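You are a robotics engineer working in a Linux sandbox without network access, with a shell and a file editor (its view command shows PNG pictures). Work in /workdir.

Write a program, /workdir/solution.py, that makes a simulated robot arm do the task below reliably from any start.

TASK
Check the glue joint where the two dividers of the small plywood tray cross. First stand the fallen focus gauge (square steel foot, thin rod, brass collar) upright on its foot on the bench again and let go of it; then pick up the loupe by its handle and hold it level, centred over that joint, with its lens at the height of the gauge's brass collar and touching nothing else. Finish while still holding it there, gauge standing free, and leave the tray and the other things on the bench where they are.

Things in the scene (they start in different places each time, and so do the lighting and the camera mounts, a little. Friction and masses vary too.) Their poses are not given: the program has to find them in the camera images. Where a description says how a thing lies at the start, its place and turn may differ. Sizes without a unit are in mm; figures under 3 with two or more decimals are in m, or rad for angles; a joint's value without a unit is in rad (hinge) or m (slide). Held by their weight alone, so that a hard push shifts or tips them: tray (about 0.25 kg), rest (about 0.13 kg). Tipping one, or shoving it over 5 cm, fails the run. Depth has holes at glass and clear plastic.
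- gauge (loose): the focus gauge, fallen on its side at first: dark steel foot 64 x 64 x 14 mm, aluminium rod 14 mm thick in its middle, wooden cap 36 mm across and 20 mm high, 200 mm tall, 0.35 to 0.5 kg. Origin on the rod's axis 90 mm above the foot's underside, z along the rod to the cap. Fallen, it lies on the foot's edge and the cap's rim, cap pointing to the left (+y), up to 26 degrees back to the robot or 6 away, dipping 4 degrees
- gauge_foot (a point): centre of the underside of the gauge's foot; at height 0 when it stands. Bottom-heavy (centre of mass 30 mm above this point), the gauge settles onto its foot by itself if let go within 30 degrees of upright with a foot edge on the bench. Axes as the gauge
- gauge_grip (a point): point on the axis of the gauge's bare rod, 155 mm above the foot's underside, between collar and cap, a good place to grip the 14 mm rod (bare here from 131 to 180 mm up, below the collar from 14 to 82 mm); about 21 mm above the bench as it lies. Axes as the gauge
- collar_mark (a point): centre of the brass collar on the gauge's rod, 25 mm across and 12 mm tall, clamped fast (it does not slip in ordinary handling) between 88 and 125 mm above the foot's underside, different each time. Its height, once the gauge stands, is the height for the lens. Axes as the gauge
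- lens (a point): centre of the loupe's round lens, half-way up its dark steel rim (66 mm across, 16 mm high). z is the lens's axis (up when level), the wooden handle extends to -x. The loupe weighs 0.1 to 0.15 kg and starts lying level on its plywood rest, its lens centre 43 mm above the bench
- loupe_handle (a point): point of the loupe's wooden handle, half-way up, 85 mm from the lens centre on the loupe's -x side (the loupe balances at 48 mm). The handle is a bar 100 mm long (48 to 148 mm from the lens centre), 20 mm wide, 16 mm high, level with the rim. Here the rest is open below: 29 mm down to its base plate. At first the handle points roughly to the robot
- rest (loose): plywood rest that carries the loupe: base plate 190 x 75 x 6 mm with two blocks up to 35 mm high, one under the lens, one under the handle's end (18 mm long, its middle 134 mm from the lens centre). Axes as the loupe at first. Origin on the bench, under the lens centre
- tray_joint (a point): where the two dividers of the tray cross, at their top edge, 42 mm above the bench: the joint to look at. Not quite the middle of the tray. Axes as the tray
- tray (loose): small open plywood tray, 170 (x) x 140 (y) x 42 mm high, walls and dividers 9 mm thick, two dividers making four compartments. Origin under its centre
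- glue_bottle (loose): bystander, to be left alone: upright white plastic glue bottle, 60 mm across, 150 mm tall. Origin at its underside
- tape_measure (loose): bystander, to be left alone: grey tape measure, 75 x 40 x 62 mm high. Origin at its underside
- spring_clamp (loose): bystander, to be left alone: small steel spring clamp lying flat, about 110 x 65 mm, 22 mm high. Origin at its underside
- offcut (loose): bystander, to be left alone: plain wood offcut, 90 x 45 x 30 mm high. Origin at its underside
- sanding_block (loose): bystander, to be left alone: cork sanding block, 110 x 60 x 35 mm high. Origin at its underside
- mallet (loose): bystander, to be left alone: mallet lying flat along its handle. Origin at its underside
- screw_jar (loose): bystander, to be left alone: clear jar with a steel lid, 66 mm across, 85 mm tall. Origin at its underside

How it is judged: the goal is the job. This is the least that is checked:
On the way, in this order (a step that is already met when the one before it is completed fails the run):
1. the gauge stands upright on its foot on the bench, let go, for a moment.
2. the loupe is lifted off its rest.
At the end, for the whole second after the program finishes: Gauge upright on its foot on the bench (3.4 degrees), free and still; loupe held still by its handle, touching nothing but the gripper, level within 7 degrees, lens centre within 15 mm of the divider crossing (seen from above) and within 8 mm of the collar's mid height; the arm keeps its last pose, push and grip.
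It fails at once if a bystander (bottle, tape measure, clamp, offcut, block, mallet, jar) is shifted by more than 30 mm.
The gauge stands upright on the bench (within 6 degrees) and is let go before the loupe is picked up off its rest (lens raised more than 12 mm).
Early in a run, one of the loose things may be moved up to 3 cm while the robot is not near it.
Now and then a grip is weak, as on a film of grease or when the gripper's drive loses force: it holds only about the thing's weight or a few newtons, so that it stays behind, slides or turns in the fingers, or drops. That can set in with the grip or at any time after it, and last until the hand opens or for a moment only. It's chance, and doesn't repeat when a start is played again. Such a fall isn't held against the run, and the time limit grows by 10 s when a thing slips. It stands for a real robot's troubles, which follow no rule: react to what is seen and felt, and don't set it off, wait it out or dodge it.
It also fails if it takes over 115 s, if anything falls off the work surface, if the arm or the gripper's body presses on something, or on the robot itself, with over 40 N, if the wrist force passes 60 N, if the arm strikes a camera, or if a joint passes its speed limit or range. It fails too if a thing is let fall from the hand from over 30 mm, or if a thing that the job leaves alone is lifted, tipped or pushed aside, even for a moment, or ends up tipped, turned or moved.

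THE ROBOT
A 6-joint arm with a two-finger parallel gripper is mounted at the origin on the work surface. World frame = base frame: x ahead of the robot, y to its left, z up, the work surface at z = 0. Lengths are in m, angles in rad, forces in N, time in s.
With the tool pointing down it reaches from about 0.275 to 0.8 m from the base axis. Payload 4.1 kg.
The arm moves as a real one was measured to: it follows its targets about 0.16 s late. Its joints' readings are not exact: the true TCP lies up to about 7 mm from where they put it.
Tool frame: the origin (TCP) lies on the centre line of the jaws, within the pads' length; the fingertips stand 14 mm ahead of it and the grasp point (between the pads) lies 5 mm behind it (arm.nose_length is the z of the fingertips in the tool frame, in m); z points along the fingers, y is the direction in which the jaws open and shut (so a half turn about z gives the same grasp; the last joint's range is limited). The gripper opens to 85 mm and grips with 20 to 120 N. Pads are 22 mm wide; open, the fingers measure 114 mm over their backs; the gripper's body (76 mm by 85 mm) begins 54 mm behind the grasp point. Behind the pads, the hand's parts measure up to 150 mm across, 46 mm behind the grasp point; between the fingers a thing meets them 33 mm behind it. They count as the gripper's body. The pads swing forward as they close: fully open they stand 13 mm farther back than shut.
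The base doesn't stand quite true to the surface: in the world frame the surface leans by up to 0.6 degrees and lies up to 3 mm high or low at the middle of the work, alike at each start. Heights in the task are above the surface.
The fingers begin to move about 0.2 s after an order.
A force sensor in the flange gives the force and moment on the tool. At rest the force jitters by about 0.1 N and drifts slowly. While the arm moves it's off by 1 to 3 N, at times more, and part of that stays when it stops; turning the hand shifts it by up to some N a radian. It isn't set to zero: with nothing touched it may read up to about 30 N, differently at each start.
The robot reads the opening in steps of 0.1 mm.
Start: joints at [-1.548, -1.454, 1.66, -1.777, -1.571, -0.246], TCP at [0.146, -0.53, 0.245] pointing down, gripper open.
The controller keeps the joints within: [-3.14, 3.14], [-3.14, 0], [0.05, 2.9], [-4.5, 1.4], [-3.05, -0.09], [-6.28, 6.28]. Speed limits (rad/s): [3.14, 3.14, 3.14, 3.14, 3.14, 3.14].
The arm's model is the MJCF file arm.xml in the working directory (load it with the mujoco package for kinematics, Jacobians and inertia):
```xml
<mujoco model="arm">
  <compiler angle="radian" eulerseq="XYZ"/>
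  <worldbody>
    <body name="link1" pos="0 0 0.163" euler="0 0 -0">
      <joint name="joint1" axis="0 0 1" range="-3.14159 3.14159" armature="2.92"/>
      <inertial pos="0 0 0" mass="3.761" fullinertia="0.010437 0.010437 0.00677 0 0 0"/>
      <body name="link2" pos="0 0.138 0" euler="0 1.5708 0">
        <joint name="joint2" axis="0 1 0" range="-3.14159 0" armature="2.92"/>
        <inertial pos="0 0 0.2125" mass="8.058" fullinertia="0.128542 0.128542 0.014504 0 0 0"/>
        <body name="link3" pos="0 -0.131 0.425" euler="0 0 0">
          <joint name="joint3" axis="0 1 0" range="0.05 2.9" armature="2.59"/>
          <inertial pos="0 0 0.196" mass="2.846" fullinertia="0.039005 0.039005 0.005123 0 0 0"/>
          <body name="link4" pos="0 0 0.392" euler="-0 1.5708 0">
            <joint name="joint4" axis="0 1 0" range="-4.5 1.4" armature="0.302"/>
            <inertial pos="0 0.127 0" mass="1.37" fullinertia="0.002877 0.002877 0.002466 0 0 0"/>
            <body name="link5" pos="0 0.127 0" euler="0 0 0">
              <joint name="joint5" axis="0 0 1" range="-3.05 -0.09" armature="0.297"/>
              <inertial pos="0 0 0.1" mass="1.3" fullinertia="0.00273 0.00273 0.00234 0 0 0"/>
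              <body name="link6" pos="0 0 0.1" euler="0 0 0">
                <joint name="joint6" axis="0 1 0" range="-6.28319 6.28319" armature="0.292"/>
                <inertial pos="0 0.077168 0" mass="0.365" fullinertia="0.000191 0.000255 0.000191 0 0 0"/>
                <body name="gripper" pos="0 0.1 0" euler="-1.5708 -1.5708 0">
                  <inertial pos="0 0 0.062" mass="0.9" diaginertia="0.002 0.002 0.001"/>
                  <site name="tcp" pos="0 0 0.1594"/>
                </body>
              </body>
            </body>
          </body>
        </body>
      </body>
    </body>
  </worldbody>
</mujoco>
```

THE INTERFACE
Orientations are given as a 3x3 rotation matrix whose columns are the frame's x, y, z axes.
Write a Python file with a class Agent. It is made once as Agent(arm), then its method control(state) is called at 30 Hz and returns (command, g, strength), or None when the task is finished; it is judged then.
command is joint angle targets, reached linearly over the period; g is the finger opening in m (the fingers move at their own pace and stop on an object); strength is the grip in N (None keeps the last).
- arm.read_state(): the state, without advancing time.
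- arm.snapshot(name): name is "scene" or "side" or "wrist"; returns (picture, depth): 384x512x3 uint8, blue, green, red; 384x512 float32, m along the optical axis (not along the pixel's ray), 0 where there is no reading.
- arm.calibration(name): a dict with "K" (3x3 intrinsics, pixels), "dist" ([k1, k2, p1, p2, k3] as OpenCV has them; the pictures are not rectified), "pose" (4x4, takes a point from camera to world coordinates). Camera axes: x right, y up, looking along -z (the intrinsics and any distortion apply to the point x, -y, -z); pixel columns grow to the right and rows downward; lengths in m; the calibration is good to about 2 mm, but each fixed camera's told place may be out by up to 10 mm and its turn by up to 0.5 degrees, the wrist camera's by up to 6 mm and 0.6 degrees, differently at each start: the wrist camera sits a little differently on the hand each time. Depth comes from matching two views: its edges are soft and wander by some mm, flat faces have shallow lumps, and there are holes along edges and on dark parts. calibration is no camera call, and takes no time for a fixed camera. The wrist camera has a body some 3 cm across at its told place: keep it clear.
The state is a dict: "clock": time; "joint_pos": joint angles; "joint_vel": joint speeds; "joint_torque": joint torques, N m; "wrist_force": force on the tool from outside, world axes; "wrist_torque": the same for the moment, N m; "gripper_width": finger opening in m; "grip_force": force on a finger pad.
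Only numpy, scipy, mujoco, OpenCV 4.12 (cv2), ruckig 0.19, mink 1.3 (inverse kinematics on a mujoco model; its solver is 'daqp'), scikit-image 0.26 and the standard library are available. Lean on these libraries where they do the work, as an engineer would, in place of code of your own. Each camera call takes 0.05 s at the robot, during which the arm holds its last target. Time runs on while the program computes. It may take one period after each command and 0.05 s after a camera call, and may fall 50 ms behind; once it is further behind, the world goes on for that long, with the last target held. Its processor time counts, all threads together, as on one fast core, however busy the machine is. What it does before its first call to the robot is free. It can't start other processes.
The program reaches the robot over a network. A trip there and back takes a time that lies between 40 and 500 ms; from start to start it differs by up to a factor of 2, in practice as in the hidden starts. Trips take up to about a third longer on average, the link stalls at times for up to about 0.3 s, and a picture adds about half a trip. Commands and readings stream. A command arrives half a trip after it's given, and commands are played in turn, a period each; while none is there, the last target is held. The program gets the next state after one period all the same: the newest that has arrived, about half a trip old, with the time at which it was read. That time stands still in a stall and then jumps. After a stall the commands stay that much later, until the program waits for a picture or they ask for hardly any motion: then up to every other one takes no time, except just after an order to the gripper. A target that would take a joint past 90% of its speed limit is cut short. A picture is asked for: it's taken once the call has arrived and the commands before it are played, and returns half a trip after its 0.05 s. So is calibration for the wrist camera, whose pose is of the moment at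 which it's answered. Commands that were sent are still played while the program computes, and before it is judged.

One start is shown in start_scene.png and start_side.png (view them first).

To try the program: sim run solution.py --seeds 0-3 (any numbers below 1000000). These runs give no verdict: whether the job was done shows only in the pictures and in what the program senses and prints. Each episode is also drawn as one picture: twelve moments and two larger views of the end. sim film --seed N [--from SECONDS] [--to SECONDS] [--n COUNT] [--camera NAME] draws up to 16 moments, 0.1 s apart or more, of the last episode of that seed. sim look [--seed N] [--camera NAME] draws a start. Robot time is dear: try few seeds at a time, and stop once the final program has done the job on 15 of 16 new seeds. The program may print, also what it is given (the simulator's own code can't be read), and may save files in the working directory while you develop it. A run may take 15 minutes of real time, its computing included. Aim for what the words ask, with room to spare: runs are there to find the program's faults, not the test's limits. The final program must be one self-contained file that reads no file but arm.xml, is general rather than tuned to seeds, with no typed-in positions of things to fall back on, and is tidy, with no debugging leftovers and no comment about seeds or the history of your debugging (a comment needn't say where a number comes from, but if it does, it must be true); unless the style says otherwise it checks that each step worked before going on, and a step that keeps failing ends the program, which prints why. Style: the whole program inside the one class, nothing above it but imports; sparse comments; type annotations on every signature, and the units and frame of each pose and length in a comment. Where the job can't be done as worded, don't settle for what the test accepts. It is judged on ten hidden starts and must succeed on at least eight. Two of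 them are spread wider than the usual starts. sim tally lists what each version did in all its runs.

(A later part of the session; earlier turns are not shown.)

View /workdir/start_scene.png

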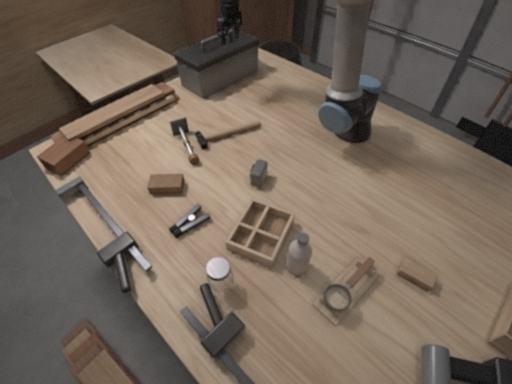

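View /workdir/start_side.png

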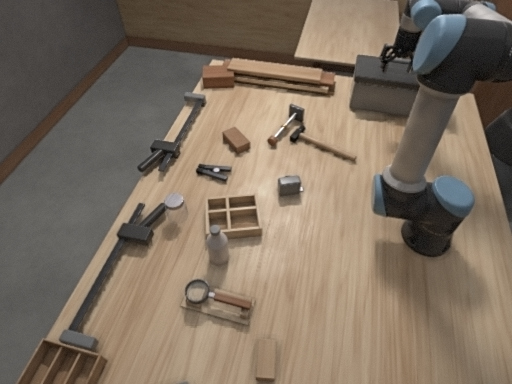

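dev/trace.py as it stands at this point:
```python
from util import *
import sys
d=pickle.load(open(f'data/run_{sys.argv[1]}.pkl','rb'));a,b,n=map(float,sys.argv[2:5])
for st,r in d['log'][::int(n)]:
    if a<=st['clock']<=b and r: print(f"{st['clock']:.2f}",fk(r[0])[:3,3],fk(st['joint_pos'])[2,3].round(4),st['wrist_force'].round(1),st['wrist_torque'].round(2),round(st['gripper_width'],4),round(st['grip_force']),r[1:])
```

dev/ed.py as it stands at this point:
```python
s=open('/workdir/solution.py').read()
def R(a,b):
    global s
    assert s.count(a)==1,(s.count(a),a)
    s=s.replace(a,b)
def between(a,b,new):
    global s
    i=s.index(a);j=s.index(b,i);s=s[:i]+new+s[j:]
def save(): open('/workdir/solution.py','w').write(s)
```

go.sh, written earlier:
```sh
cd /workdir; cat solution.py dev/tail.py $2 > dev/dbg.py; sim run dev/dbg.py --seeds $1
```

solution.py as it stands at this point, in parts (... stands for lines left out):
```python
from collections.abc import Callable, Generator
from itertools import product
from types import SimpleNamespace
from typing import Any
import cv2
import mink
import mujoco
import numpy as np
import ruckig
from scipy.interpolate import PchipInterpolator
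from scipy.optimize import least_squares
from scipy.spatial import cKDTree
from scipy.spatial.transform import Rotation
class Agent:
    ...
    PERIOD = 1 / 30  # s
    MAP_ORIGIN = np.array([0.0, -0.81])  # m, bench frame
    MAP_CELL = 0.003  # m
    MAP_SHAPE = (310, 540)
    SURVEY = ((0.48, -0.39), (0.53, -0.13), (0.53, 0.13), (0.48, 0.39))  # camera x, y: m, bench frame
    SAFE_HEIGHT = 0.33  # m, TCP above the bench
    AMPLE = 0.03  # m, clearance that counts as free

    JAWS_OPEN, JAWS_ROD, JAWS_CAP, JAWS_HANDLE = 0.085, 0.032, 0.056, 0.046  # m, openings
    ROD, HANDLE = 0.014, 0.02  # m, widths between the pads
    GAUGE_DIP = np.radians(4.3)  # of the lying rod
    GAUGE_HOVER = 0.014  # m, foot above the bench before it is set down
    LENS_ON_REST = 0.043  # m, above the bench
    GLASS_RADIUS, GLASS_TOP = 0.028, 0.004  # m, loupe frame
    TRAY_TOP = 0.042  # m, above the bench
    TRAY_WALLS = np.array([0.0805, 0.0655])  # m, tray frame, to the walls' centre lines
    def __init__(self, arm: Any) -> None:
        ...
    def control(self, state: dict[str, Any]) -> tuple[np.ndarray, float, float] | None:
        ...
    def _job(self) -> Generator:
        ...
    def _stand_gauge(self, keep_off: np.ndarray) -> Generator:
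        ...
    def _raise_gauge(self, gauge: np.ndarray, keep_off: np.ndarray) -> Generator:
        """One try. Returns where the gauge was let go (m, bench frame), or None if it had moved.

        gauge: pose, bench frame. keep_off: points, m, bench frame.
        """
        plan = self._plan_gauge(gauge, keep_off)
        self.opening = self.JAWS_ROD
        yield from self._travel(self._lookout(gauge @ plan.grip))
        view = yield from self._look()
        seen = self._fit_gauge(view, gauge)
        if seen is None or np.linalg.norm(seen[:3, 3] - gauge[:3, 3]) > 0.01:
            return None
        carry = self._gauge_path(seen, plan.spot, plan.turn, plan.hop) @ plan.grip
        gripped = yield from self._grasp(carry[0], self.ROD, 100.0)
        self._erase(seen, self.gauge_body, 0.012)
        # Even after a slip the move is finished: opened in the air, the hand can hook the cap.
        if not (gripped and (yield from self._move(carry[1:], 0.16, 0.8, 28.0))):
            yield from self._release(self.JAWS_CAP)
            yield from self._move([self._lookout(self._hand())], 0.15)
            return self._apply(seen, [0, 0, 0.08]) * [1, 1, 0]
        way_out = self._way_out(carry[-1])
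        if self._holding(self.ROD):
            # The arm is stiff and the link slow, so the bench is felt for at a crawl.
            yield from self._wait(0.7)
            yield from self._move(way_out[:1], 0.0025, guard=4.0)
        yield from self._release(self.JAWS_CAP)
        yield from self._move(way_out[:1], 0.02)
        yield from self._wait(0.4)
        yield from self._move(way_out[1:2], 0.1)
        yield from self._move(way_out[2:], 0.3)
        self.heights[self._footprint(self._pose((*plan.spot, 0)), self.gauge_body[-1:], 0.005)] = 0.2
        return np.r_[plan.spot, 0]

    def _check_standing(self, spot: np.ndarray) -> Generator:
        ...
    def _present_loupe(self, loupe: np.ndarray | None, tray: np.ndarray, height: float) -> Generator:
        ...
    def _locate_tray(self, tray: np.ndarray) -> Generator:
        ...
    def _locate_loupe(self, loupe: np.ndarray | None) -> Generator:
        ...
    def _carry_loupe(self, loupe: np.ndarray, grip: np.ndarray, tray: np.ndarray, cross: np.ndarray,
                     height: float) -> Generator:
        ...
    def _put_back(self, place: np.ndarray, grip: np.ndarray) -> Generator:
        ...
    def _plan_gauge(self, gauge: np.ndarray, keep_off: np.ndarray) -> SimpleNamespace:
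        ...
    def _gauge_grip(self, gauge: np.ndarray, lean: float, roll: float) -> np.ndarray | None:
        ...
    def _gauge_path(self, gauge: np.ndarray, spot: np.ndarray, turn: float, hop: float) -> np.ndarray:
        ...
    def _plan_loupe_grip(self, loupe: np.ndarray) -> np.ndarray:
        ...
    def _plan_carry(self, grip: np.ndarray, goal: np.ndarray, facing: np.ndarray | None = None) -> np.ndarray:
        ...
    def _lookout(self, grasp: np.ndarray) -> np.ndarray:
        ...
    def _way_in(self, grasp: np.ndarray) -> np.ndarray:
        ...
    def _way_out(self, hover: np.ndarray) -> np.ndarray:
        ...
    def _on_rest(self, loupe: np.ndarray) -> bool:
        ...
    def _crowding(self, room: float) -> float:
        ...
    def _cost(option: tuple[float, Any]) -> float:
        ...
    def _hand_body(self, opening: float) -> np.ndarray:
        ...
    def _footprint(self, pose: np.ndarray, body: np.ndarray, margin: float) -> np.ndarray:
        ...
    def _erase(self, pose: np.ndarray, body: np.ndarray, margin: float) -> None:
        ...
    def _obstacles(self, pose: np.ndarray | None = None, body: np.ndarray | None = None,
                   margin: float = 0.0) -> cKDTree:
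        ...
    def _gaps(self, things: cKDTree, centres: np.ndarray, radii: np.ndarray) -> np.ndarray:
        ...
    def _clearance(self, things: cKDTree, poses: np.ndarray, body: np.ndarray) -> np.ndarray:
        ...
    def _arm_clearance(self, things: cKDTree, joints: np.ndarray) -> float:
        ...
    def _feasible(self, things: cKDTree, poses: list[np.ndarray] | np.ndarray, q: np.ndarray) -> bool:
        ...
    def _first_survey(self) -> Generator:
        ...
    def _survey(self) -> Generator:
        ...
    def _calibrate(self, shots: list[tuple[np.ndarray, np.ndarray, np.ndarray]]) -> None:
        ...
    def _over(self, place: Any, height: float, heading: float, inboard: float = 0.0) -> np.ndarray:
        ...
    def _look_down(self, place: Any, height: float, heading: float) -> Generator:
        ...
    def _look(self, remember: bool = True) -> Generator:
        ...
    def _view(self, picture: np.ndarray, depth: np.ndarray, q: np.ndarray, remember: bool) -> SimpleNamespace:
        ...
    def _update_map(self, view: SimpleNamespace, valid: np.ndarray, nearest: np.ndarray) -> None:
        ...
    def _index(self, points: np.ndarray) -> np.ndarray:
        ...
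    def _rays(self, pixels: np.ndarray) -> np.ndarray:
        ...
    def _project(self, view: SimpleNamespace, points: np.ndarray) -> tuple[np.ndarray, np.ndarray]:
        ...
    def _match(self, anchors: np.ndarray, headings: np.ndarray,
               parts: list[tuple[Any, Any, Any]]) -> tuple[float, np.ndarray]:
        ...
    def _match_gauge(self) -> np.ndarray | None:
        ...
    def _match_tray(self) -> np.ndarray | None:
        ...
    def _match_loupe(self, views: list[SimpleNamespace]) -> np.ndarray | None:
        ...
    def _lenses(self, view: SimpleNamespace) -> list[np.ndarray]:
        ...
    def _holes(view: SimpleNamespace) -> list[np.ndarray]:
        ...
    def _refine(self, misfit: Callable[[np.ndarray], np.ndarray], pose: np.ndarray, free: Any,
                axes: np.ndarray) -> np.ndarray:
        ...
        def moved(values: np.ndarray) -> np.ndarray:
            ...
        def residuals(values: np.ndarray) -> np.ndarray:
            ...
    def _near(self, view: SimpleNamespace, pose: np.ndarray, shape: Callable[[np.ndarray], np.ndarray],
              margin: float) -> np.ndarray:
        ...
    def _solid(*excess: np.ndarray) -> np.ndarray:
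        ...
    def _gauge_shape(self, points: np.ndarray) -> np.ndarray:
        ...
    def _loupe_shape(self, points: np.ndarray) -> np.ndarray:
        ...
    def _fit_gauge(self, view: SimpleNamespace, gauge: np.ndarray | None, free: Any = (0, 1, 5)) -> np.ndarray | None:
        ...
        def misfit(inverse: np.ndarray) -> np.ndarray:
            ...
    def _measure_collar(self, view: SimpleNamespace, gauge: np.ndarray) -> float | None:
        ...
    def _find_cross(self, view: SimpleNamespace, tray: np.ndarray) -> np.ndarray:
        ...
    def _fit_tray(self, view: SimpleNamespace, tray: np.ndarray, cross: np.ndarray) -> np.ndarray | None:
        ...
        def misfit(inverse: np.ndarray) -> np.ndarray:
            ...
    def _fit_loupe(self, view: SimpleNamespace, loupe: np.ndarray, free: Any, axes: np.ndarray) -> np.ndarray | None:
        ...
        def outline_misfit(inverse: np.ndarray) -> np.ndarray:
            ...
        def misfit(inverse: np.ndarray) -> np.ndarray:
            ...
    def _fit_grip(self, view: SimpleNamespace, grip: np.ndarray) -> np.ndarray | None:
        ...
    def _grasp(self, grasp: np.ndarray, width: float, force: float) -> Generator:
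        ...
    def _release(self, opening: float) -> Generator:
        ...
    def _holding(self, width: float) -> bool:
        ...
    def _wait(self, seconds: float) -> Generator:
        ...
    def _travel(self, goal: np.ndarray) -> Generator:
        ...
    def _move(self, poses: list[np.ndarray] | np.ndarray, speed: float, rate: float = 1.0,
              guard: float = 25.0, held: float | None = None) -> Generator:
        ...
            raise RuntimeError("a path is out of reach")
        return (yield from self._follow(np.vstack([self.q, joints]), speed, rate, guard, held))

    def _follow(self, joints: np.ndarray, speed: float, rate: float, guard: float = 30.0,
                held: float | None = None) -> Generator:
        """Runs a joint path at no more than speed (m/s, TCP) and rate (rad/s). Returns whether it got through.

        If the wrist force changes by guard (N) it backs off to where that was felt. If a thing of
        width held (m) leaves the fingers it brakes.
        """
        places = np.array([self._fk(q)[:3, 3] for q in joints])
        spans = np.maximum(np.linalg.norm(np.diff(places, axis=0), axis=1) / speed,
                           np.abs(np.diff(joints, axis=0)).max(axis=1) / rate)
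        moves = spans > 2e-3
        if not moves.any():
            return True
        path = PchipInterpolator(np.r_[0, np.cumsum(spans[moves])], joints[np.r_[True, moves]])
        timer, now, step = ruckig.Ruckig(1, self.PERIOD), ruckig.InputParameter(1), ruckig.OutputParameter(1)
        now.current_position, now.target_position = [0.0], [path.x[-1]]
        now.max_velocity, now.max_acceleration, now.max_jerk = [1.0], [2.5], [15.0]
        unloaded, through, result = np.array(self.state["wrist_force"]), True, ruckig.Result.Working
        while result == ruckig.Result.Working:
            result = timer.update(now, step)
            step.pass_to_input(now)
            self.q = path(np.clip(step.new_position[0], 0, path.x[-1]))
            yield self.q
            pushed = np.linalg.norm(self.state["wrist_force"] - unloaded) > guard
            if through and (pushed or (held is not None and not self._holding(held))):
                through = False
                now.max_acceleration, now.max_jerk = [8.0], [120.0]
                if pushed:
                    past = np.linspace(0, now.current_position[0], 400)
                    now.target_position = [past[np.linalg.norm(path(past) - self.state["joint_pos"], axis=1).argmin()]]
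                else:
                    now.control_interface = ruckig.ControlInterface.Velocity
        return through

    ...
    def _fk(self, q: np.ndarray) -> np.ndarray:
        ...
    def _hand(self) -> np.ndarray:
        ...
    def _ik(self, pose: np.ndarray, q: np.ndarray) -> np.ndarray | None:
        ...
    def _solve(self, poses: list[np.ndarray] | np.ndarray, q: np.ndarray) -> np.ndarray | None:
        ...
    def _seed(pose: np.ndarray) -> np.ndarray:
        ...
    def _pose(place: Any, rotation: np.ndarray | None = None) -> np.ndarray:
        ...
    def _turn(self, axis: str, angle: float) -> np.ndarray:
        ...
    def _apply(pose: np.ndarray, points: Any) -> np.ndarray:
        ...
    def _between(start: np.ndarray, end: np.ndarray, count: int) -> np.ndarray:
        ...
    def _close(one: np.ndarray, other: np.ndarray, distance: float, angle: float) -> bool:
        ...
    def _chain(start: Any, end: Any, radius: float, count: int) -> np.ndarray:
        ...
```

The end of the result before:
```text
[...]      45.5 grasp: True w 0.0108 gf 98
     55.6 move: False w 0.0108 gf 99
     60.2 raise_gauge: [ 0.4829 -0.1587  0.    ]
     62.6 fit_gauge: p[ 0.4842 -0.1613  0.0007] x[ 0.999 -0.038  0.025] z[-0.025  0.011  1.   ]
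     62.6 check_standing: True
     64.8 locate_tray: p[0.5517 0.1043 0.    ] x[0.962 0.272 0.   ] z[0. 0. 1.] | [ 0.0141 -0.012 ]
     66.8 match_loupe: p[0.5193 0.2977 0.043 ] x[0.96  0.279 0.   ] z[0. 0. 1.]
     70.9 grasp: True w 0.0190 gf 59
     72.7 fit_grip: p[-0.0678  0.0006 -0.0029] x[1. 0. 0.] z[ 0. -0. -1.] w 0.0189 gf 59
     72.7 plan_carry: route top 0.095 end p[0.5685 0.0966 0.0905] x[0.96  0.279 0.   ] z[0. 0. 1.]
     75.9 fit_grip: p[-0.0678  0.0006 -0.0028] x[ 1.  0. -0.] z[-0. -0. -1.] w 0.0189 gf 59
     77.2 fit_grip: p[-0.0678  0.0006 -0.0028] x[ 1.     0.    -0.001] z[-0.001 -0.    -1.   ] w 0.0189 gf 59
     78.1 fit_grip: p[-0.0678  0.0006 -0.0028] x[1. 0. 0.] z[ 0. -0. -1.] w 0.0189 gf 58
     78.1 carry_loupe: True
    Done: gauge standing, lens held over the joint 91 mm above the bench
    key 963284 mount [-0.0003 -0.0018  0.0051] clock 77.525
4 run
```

```bash
cd /workdir; sim film --seed 4 --from 22 --to 28.5 --n 16 --camera wrist; python3 dev/trace.py 972831 21.5 29 6
```

View /workdir/pics/part_5_4.png

```text
picture: /workdir/pics/part_5_4.png
21.64 [0.5303 0.3336 0.1717] 0.1713 [-13.9  -0.1  -9.5] [-2.38  0.79  0.45] 0.0107 98 (0.0, 100.0)
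21.83 [0.5303 0.3336 0.1717] 0.1712 [-13.9   0.1  -8.6] [-2.34  0.76  0.45] 0.0107 98 (0.0, 100.0)
22.03 [0.5303 0.3336 0.1717] 0.1713 [-13.2   0.6  -8.9] [-2.34  0.76  0.44] 0.0107 98 (0.0, 100.0)
22.23 [0.5303 0.3336 0.1716] 0.1713 [-13.5   0.   -8.6] [-2.33  0.76  0.44] 0.0107 98 (0.0, 100.0)
22.42 [0.5303 0.3336 0.1712] 0.1713 [-13.6   0.3  -8.6] [-2.34  0.77  0.44] 0.0107 98 (0.0, 100.0)
22.63 [0.5303 0.3336 0.1707] 0.1712 [-13.7   0.1  -8.4] [-2.34  0.76  0.45] 0.0107 98 (0.0, 100.0)
22.84 [0.5303 0.3336 0.1702] 0.171 [-13.1   0.7  -8.6] [-2.21  0.71  0.44] 0.0141 2 (0.0, 100.0)
23.04 [0.5303 0.3336 0.1702] 0.1706 [-13.2   0.1  -8.6] [-2.3   0.75  0.43] 0.0141 2 (0.0, 100.0)
23.23 [0.5303 0.3336 0.1707] 0.1701 [-13.4  -0.2  -8.3] [-2.29  0.76  0.44] 0.0141 2 (0.0, 100.0)
23.44 [0.5303 0.3336 0.1712] 0.1697 [-13.6  -0.2  -8.5] [-2.27  0.75  0.45] 0.0141 2 (0.0, 100.0)
23.63 [0.5303 0.3336 0.1716] 0.1699 [-13.4  -0.   -8.9] [-2.24  0.73  0.46] 0.0141 2 (0.0, 100.0)
23.81 [0.5303 0.3336 0.1716] 0.1703 [-14.   -0.7  -8.8] [-2.3   0.77  0.46] 0.0141 2 (0.056, 100.0)
24.03 [0.5303 0.3336 0.1716] 0.1709 [-14.4  -0.6  -8.5] [-2.3   0.76  0.46] 0.0141 2 (0.056, 100.0)
24.22 [0.5303 0.3336 0.1716] 0.1711 [-14.3  -0.4  -8.7] [-2.28  0.75  0.45] 0.0141 2 (0.056, 100.0)
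24.44 [0.5303 0.3336 0.1716] 0.1711 [-14.5  -0.1  -8.6] [-2.22  0.82  0.5 ] 0.0336 2 (0.056, 100.0)
24.64 [0.5303 0.3336 0.1715] 0.1711 [-14.3  -0.1  -8.7] [-2.26  0.85  0.46] 0.056 2 (0.056, 100.0)
24.84 [0.5303 0.3336 0.1703] 0.1711 [-13.8  -0.5  -8.8] [-2.27  0.81  0.39] 0.056 2 (0.056, 100.0)
25.02 [0.5304 0.3336 0.1672] 0.1711 [-14.2  -0.6  -8.8] [-2.26  0.86  0.46] 0.056 2 (0.056, 100.0)
25.23 [0.5304 0.3337 0.1632] 0.1708 [-14.2   0.5  -8.5] [-2.2   0.86  0.51] 0.056 3 (0.056, 100.0)
25.43 [0.5304 0.3337 0.1592] 0.1691 [-14.2  -0.4  -8.8] [-2.25  0.86  0.48] 0.056 2 (0.056, 100.0)
25.63 [0.5304 0.3337 0.1557] 0.1662 [-12.7  -0.9  -4.7] [-1.45  0.31  0.23] 0.056 1 (0.056, 100.0)
25.84 [0.5303 0.3337 0.154 ] 0.1625 [-12.6  -1.   -4.4] [-1.4   0.33  0.22] 0.056 0 (0.056, 100.0)
26.04 [0.5303 0.3337 0.1538] 0.1588 [-12.   -0.5  -3.4] [-1.31  0.22  0.17] 0.056 1 (0.056, 100.0)
26.24 [0.5303 0.3337 0.1538] 0.1556 [-12.   -0.8  -3.9] [-1.33  0.24  0.17] 0.056 1 (0.056, 100.0)
26.41 [0.5303 0.3337 0.1538] 0.1543 [-12.7  -0.9  -4.6] [-1.36  0.24  0.17] 0.056 1 (0.056, 100.0)
26.62 [0.5294 0.3308 0.1537] 0.154 [-12.7  -1.   -3.7] [-1.31  0.21  0.16] 0.056 1 (0.056, 100.0)
26.84 [0.5256 0.3189 0.1536] 0.154 [-13.   -1.   -3.9] [-1.29  0.21  0.16] 0.056 1 (0.056, 100.0)
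27.01 [0.5198 0.3004 0.1534] 0.154 [-12.9  -0.4  -4.4] [-1.31  0.22  0.17] 0.056 1 (0.056, 100.0)
27.19 [0.5139 0.2814 0.1533] 0.1538 [-12.5   0.5  -4.4] [-1.48  0.34  0.18] 0.056 1 (0.056, 100.0)
27.43 [0.5094 0.2672 0.1531] 0.1535 [-12.9   1.1  -6. ] [-1.46  0.4   0.34] 0.056 0 (0.056, 100.0)
27.62 [0.5079 0.2623 0.1531] 0.1534 [-13.3  -0.6  -5.5] [-1.5   0.44  0.33] 0.056 0 (0.056, 100.0)
27.82 [0.5078 0.2622 0.1538] 0.1533 [-13.7  -0.6  -4.4] [-1.54  0.52  0.43] 0.056 0 (0.056, 100.0)
28.04 [0.5078 0.262  0.1714] 0.1531 [-14.3  -0.6  -6.1] [-1.58  0.52  0.45] 0.056 0 (0.056, 100.0)
28.24 [0.5077 0.2616 0.2181] 0.1531 [-13.7  -0.6  -6.3] [-1.59  0.51  0.43] 0.056 0 (0.056, 100.0)
28.44 [0.5076 0.261  0.2772] 0.1576 [-13.2  -0.4  -5.8] [-1.53  0.51  0.42] 0.056 0 (0.056, 100.0)
28.64 [0.5076 0.2606 0.3196] 0.1786 [-14.2  -0.2  -5.2] [-1.63  0.55  0.45] 0.056 0 (0.056, 100.0)
28.84 [0.5076 0.2605 0.3331] 0.2268 [-13.7   0.2  -6.3] [-1.58  0.52  0.44] 0.056 0 (0.056, 100.0)
```

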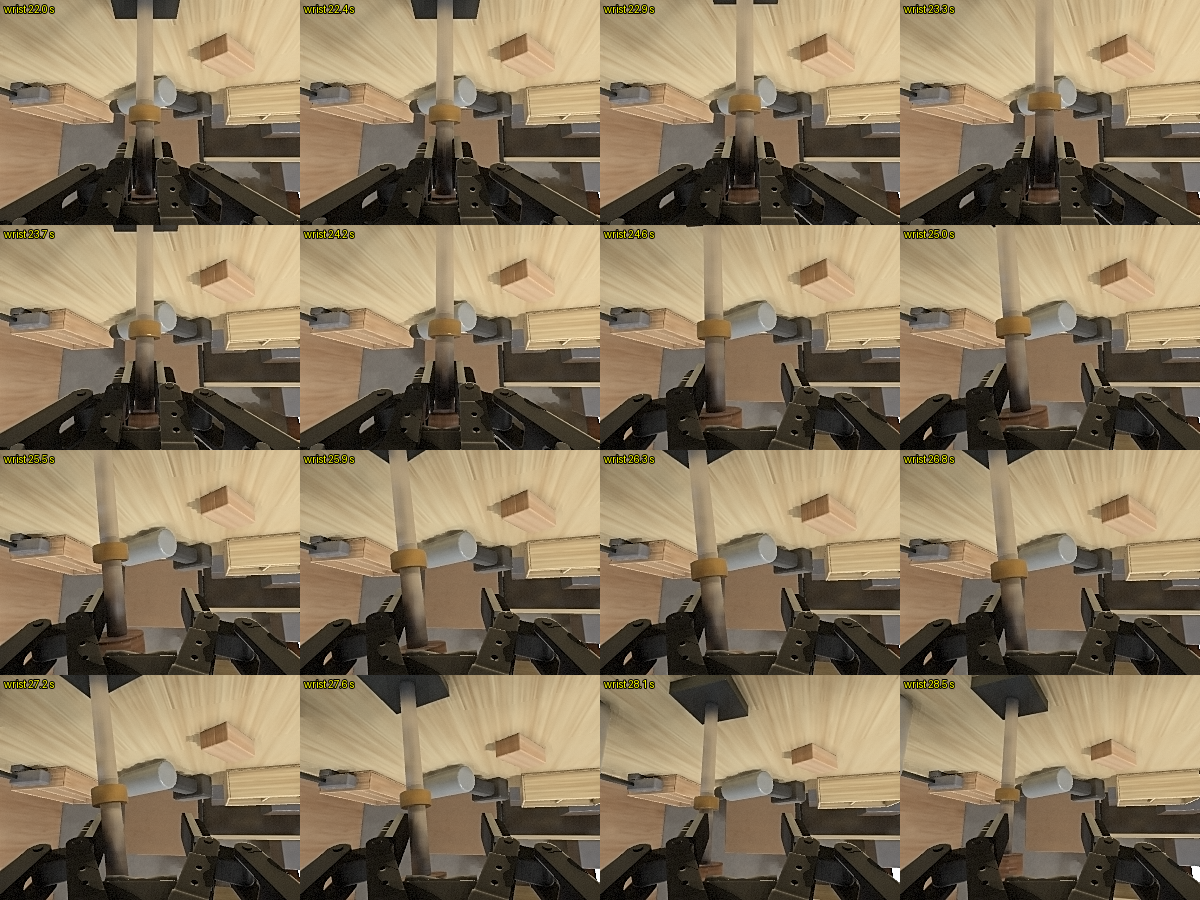

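```bash
cd /workdir; cat > dev/e5.py <<'E'
from ed import *
R("JAWS_OPEN, JAWS_ROD, JAWS_CAP, JAWS_HANDLE = 0.085, 0.032, 0.056, 0.046","JAWS_OPEN, JAWS_ROD, JAWS_CAP, JAWS_HANDLE = 0.085, 0.032, 0.064, 0.046")
R('''0.0025, guard=4.0)
        yield from self._release(self.JAWS_CAP)
        yield from self._move(way_out[:1], 0.02)
        yield from self._wait(0.4)
''','''0.0025, guard=8.0)
        # Narrower than the cap, so that a gauge hanging by it is still lowered evenly.
        yield from self._release(0.026)
        yield from self._move(way_out[:1], 0.02, guard=10.0)
        yield from self._release(self.JAWS_CAP)
''')
R('''        while result == ruckig.Result.Working:''','''        pressed = 0
        while result == ruckig.Result.Working:''')
R('''            pushed = np.linalg.norm(self.state["wrist_force"] - unloaded) > guard
''','''            pressed = pressed + 1 if np.linalg.norm(self.state["wrist_force"] - unloaded) > guard else 0
            pushed = pressed >= 3
''')
R("If the wrist force changes by guard (N) it backs off","If the wrist force stays changed by guard (N) it backs off")
save()
E
python3 dev/e5.py
sed -i '$d' dev/i2.py; echo "MODES={931457:('_grasp',150,.0141,4),972831:('_grasp',100,.0141,999)}" >> dev/i2.py
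cat dev/inj.py dev/i2.py > dev/i1.py; bash dev/go.sh 2,4 dev/i1.py | grep -E 'seed|peaks|gauge|move|Done|Stop|weak'; bash dev/go.sh 7-12 | grep -vE 'drawn|fit_grip'
```

```text
seed 2: ran (48.46 s, 2.17 s of it while the program computed)
  peaks (forces smoothed over 0.04 s; joint_speed as a share of its limit): {'wrist_N': 12.54, 'joint_speed': 0.44}
     11.2 fit_gauge: p[0.6435 0.1954 0.033 ] x[-0.014  0.074  0.997] z[-0.187  0.979 -0.075]
     11.2 plan_gauge: spot[0.6086 0.2538] turn 0 hop 0.0 grip p[0.0017 0.     0.1537] x[ 0.5    0.    -0.866] z[-0.866  0.    -0.5  ]
     13.3 fit_gauge: p[0.6433 0.1962 0.033 ] x[-0.014  0.074  0.997] z[-0.19   0.979 -0.075]
     24.5 move: False w 0.0107 gf 100
     29.4 raise_gauge: [0.6086 0.2538 0.    ]
     31.5 fit_gauge: p[ 0.6156  0.2426 -0.0001] x[0.961 0.275 0.002] z[-0.002  0.001  1.   ]
    Done: gauge standing, lens held over the joint 124 mm above the bench
seed 4: ran (54.12 s, 1.25 s of it while the program computed)
  peaks (forces smoothed over 0.04 s; joint_speed as a share of its limit): {'wrist_N': 6.44, 'joint_speed': 0.44}
     11.9 fit_gauge: p[0.5066 0.2406 0.033 ] x[0.023 0.071 0.997] z[ 0.307  0.949 -0.075]
     11.9 plan_gauge: spot[0.5312 0.3366] turn 0 hop 0.0 grip p[0.0017 0.     0.1537] x[ 0.5    0.    -0.866] z[-0.866  0.    -0.5  ]
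     14.2 fit_gauge: p[0.5067 0.2406 0.033 ] x[0.023 0.071 0.997] z[ 0.303  0.95  -0.075]
     33.0 raise_gauge: [0.5312 0.3366 0.    ]
     35.4 fit_gauge: p[0.5212 0.3005 0.0005] x[0.333 0.943 0.004] z[-0.013  0.     1.   ]
    Done: gauge standing, lens held over the joint 125 mm above the bench
seed 2 drawn, picture: /workdir/pics/film_38_2.png
seed 4 drawn, picture: /workdir/pics/film_38_4.png
seed 7: ran (49.18 s, 2.32 s of it while the program computed)
  peaks (forces smoothed over 0.04 s; joint_speed as a share of its limit): {'wrist_N': 14.47, 'joint_speed': 0.44}
  printed:
      7.1 match_loupe: p[ 0.5153 -0.1916  0.043 ] x[ 0.921 -0.39   0.   ] z[0. 0. 1.]
     10.6 fit_gauge: p[0.5866 0.1354 0.033 ] x[-0.036  0.066  0.997] z[-0.485  0.872 -0.075]
     10.6 measure_collar: 0.12475000000000007
     10.6 plan_gauge: spot[0.5278 0.2252] turn 0 hop 0.0 grip p[0.0017 0.     0.1537] x[ 0.5    0.    -0.866] z[-0.866  0.    -0.5  ]
     12.8 fit_gauge: p[0.5868 0.1351 0.033 ] x[-0.036  0.066  0.997] z[-0.48   0.874 -0.075]
     16.5 grasp: True w 0.0108 gf 98
     26.4 move: False w 0.0108 gf 99
     31.0 raise_gauge: [0.5278 0.2252 0.    ]
     33.1 fit_gauge: p[0.5292 0.2219 0.0001] x[0.886 0.464 0.   ] z[-0.002  0.004  1.   ]
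     33.1 check_standing: True
     35.0 locate_tray: p[ 0.5204 -0.0049  0.    ] x[ 0.823 -0.568  0.   ] z[0. 0. 1.] | [ 0.0134 -0.0122]
     36.8 match_loupe: p[ 0.5165 -0.1924  0.043 ] x[ 0.913 -0.407  0.   ] z[0. 0. 1.]
     40.7 grasp: True w 0.0189 gf 59
     42.2 plan_carry: route top 0.125 end p[ 0.5245 -0.0226  0.1248] x[ 0.913 -0.407 -0.   ] z[-0.  0.  1.]
     47.0 carry_loupe: True
    Done: gauge standing, lens held over the joint 125 mm above the bench
    key 934219 mount [-0.0003  0.0017  0.0022] clock 46.625
seed 8: ran (54.23 s, 1.62 s of it while the program computed)
  peaks (forces smoothed over 0.04 s; joint_speed as a share of its limit): {'wrist_N': 17.77, 'joint_speed': 0.45}
  printed:
      7.8 match_loupe: p[0.4531 0.3388 0.043 ] x[0.967 0.256 0.   ] z[0. 0. 1.]
     11.7 fit_gauge: p[ 0.6205 -0.365   0.033 ] x[0.003 0.075 0.997] z[ 0.035  0.997 -0.075]
     11.7 measure_collar: 0.09825000000000003
     11.7 plan_gauge: spot[ 0.5832 -0.2852] turn 0 hop 0.0 grip p[ 0.0074 -0.0027  0.1623] x[ 0.163 -0.059 -0.985] z[-0.925  0.337 -0.174]
     14.2 fit_gauge: p[ 0.6209 -0.3644  0.033 ] x[0.003 0.075 0.997] z[ 0.037  0.997 -0.075]
     17.9 grasp: True w 0.0101 gf 99
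     28.6 move: False w 0.0101 gf 99
     33.3 raise_gauge: [ 0.5832 -0.2852  0.    ]
     35.9 fit_gauge: p[ 0.5851 -0.2923  0.0007] x[ 0.997 -0.068  0.027] z[-0.028 -0.006  1.   ]
     35.9 check_standing: True
     38.2 locate_tray: p[0.5822 0.1052 0.    ] x[0.968 0.251 0.   ] z[0. 0. 1.] | [ 0.0133 -0.0131]
     40.3 match_loupe: p[0.4513 0.3364 0.043 ] x[0.996 0.09  0.   ] z[0. 0. 1.]
     44.3 grasp: True w 0.0189 gf 59
     46.0 plan_carry: route top 0.098 end p[0.5983 0.0959 0.0983] x[ 0.996  0.09  -0.   ] z[-0. -0.  1.]
     51.8 carry_loupe: True
    Done: gauge standing, lens held over the joint 98 mm above the bench
    key 961923 mount [0.0008 0.0021 0.0017] clock 51.2333
seed 9: ran (50.61 s, 2.17 s of it while the program computed)
  peaks (forces smoothed over 0.04 s; joint_speed as a share of its limit): {'wrist_N': 17.36, 'joint_speed': 0.45}
  printed:
      7.2 match_loupe: p[0.4913 0.2107 0.043 ] x[1.    0.004 0.   ] z[0. 0. 1.]
     11.2 fit_gauge: p[ 0.4737 -0.3084  0.033 ] x[-0.001  0.075  0.997] z[-0.018  0.997 -0.075]
     11.2 measure_collar: 0.11025000000000006
     11.2 plan_gauge: spot[ 0.4723 -0.2486] turn 0 hop 0.0 grip p[0.002 0.    0.164] x[ 0.  0. -1.] z[-1.  0.  0.]
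     13.1 fit_gauge: p[ 0.4737 -0.3067  0.033 ] x[-0.002  0.075  0.997] z[-0.022  0.997 -0.075]
     16.8 grasp: True w 0.0106 gf 98
     28.0 move: False w 0.0105 gf 98
     32.5 raise_gauge: [ 0.4723 -0.2486  0.    ]
     35.0 fit_gauge: p[ 0.4774 -0.2501 -0.    ] x[ 0.997 -0.071 -0.   ] z[0.001 0.005 1.   ]
     35.0 check_standing: True
     37.1 locate_tray: p[0.6145 0.0504 0.    ] x[ 0.973 -0.229  0.   ] z[0. 0. 1.] | [ 0.0137 -0.0121]
     39.0 match_loupe: p[0.4874 0.2098 0.043 ] x[ 1.    -0.024  0.   ] z[0. 0. 1.]
     42.9 grasp: True w 0.0189 gf 59
     44.4 plan_carry: route top 0.110 end p[0.6251 0.0355 0.1103] x[ 1.    -0.024  0.   ] z[ 0. -0.  1.]
     48.3 carry_loupe: True
    Done: gauge standing, lens held over the joint 110 mm above the bench
    key 929038 mount [-0.0005 -0.0023  0.0025] clock 47.8917
seed 10: ran (57.08 s, 2.38 s of it while the program computed)
  peaks (forces smoothed over 0.04 s; joint_speed as a share of its limit): {'wrist_N': 21.73, 'joint_speed': 0.44}
  printed:
      8.4 match_loupe: p[0.5902 0.2452 0.0428] x[-0.298 -0.935  0.194] z[0.15  0.155 0.977]
     13.1 fit_gauge: p[ 0.5368 -0.3432  0.033 ] x[-0.02   0.072  0.997] z[-0.261  0.962 -0.075]
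     13.1 measure_collar: 0.11825000000000006
     13.1 plan_gauge: spot[ 0.5159 -0.2662] turn -30 hop 0.0 grip p[0.0019 0.     0.1579] x[ 0.342  0.    -0.94 ] z[-0.94   0.    -0.342]
     15.5 fit_gauge: p[ 0.5367 -0.3431  0.033 ] x[-0.02   0.072  0.997] z[-0.265  0.961 -0.075]
     19.4 grasp: True w 0.0107 gf 98
     30.2 move: False w 0.0107 gf 98
     35.1 raise_gauge: [ 0.5159 -0.2662  0.    ]
     37.6 fit_gauge: p[ 0.5179 -0.2689  0.0005] x[0.25  0.968 0.001] z[-0.012  0.002  1.   ]
     37.6 check_standing: True
     40.0 locate_tray: p[0.5851 0.0795 0.    ] x[0.9   0.437 0.   ] z[0. 0. 1.] | [ 0.014  -0.0122]
     43.3 match_loupe: p[0.5922 0.2429 0.043 ] x[ 0.886 -0.463  0.   ] z[0. 0. 1.]
     48.4 grasp: True w 0.0189 gf 59
     50.2 plan_carry: route top 0.118 end p[0.603  0.0747 0.1183] x[ 0.886 -0.463  0.   ] z[ 0. -0.  1.]
     54.3 carry_loupe: True
    Done: gauge standing, lens held over the joint 118 mm above the bench
    key 970879 mount [ 0.0029  0.0039 -0.0019] clock 53.675
seed 11: ran (57.08 s, 2.02 s of it while the program computed)
  peaks (forces smoothed over 0.04 s; joint_speed as a share of its limit): {'wrist_N': 23.02, 'joint_speed': 0.44}
  printed:
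      8.1 match_loupe: p[0.617  0.2752 0.043 ] x[ 0.998 -0.056  0.   ] z[0. 0. 1.]
     12.8 fit_gauge: p[ 0.3802 -0.3715  0.033 ] x[0.029 0.069 0.997] z[ 0.383  0.921 -0.075]
     12.8 measure_collar: 0.11350000000000005
     12.8 plan_gauge: spot[ 0.4108 -0.2978] turn 0 hop 0.0 grip p[0.0017 0.     0.1537] x[ 0.5    0.    -0.866] z[-0.866  0.    -0.5  ]
     14.9 fit_gauge: p[ 0.3798 -0.3713  0.033 ] x[0.029 0.069 0.997] z[ 0.392  0.917 -0.075]
     18.8 grasp: True w 0.0108 gf 98
     29.4 move: False w 0.0108 gf 99
     34.2 raise_gauge: [ 0.4108 -0.2978  0.    ]
     36.9 fit_gauge: p[ 0.4116 -0.3051  0.0004] x[0.437 0.899 0.015] z[-0.009 -0.012  1.   ]
     36.9 check_standing: True
     39.2 locate_tray: p[ 0.6207 -0.0989  0.    ] x[ 0.859 -0.513  0.   ] z[0. 0. 1.] | [ 0.0142 -0.0118]
     41.7 match_loupe: p[0.6158 0.2777 0.043 ] x[ 0.997 -0.077  0.   ] z[0. 0. 1.]
     45.7 grasp: True w 0.0189 gf 59
     47.4 plan_carry: route top 0.114 end p[ 0.6269 -0.1162  0.1135] x[ 0.997 -0.077  0.   ] z[ 0. -0.  1.]
     54.4 carry_loupe: True
    Done: gauge standing, lens held over the joint 114 mm above the bench
    key 941450 mount [ 0.0042 -0.0017 -0.001 ] clock 53.575
seed 12: ran (51.3 s, 2.17 s of it while the program computed)
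  peaks (forces smoothed over 0.04 s; joint_speed as a share of its limit): {'wrist_N': 15.72, 'joint_speed': 0.44}
  printed:
      7.5 match_loupe: p[ 0.5845 -0.284   0.043 ] x[ 0.71  -0.704  0.   ] z[0. 0. 1.]
     10.9 fit_gauge: p[0.531  0.2283 0.033 ] x[-0.041  0.063  0.997] z[-0.549  0.832 -0.075]
     10.9 measure_collar: 0.11550000000000003
     10.9 plan_gauge: spot[0.4871 0.3149] turn 0 hop 0.0 grip p[0.0017 0.     0.1537] x[ 0.5    0.    -0.866] z[-0.866  0.    -0.5  ]
     13.2 fit_gauge: p[0.53   0.2289 0.033 ] x[-0.041  0.062  0.997] z[-0.551  0.831 -0.075]
     16.9 grasp: True w 0.0106 gf 98
     27.6 move: False w 0.0105 gf 98
     32.2 raise_gauge: [0.4871 0.3149 0.    ]
     34.3 fit_gauge: p[ 0.4855  0.3228 -0.0001] x[ 0.834  0.551 -0.001] z[ 0.003 -0.002  1.   ]
     34.3 check_standing: True
     36.3 locate_tray: p[0.5405 0.1015 0.    ] x[ 1.   -0.03  0.  ] z[0. 0. 1.] | [ 0.0135 -0.0119]
     38.6 match_loupe: p[ 0.5846 -0.2857  0.043 ] x[ 0.694 -0.72   0.   ] z[0. 0. 1.]
     42.5 grasp: True w 0.0189 gf 59
     44.1 plan_carry: route top 0.116 end p[0.5536 0.0893 0.1155] x[ 0.694 -0.72  -0.   ] z[-0.  0.  1.]
     49.0 carry_loupe: True
    Done: gauge standing, lens held over the joint 116 mm above the bench
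    key 971668 mount [-0.0025  0.0006  0.0044] clock 48.5333
6 run
```

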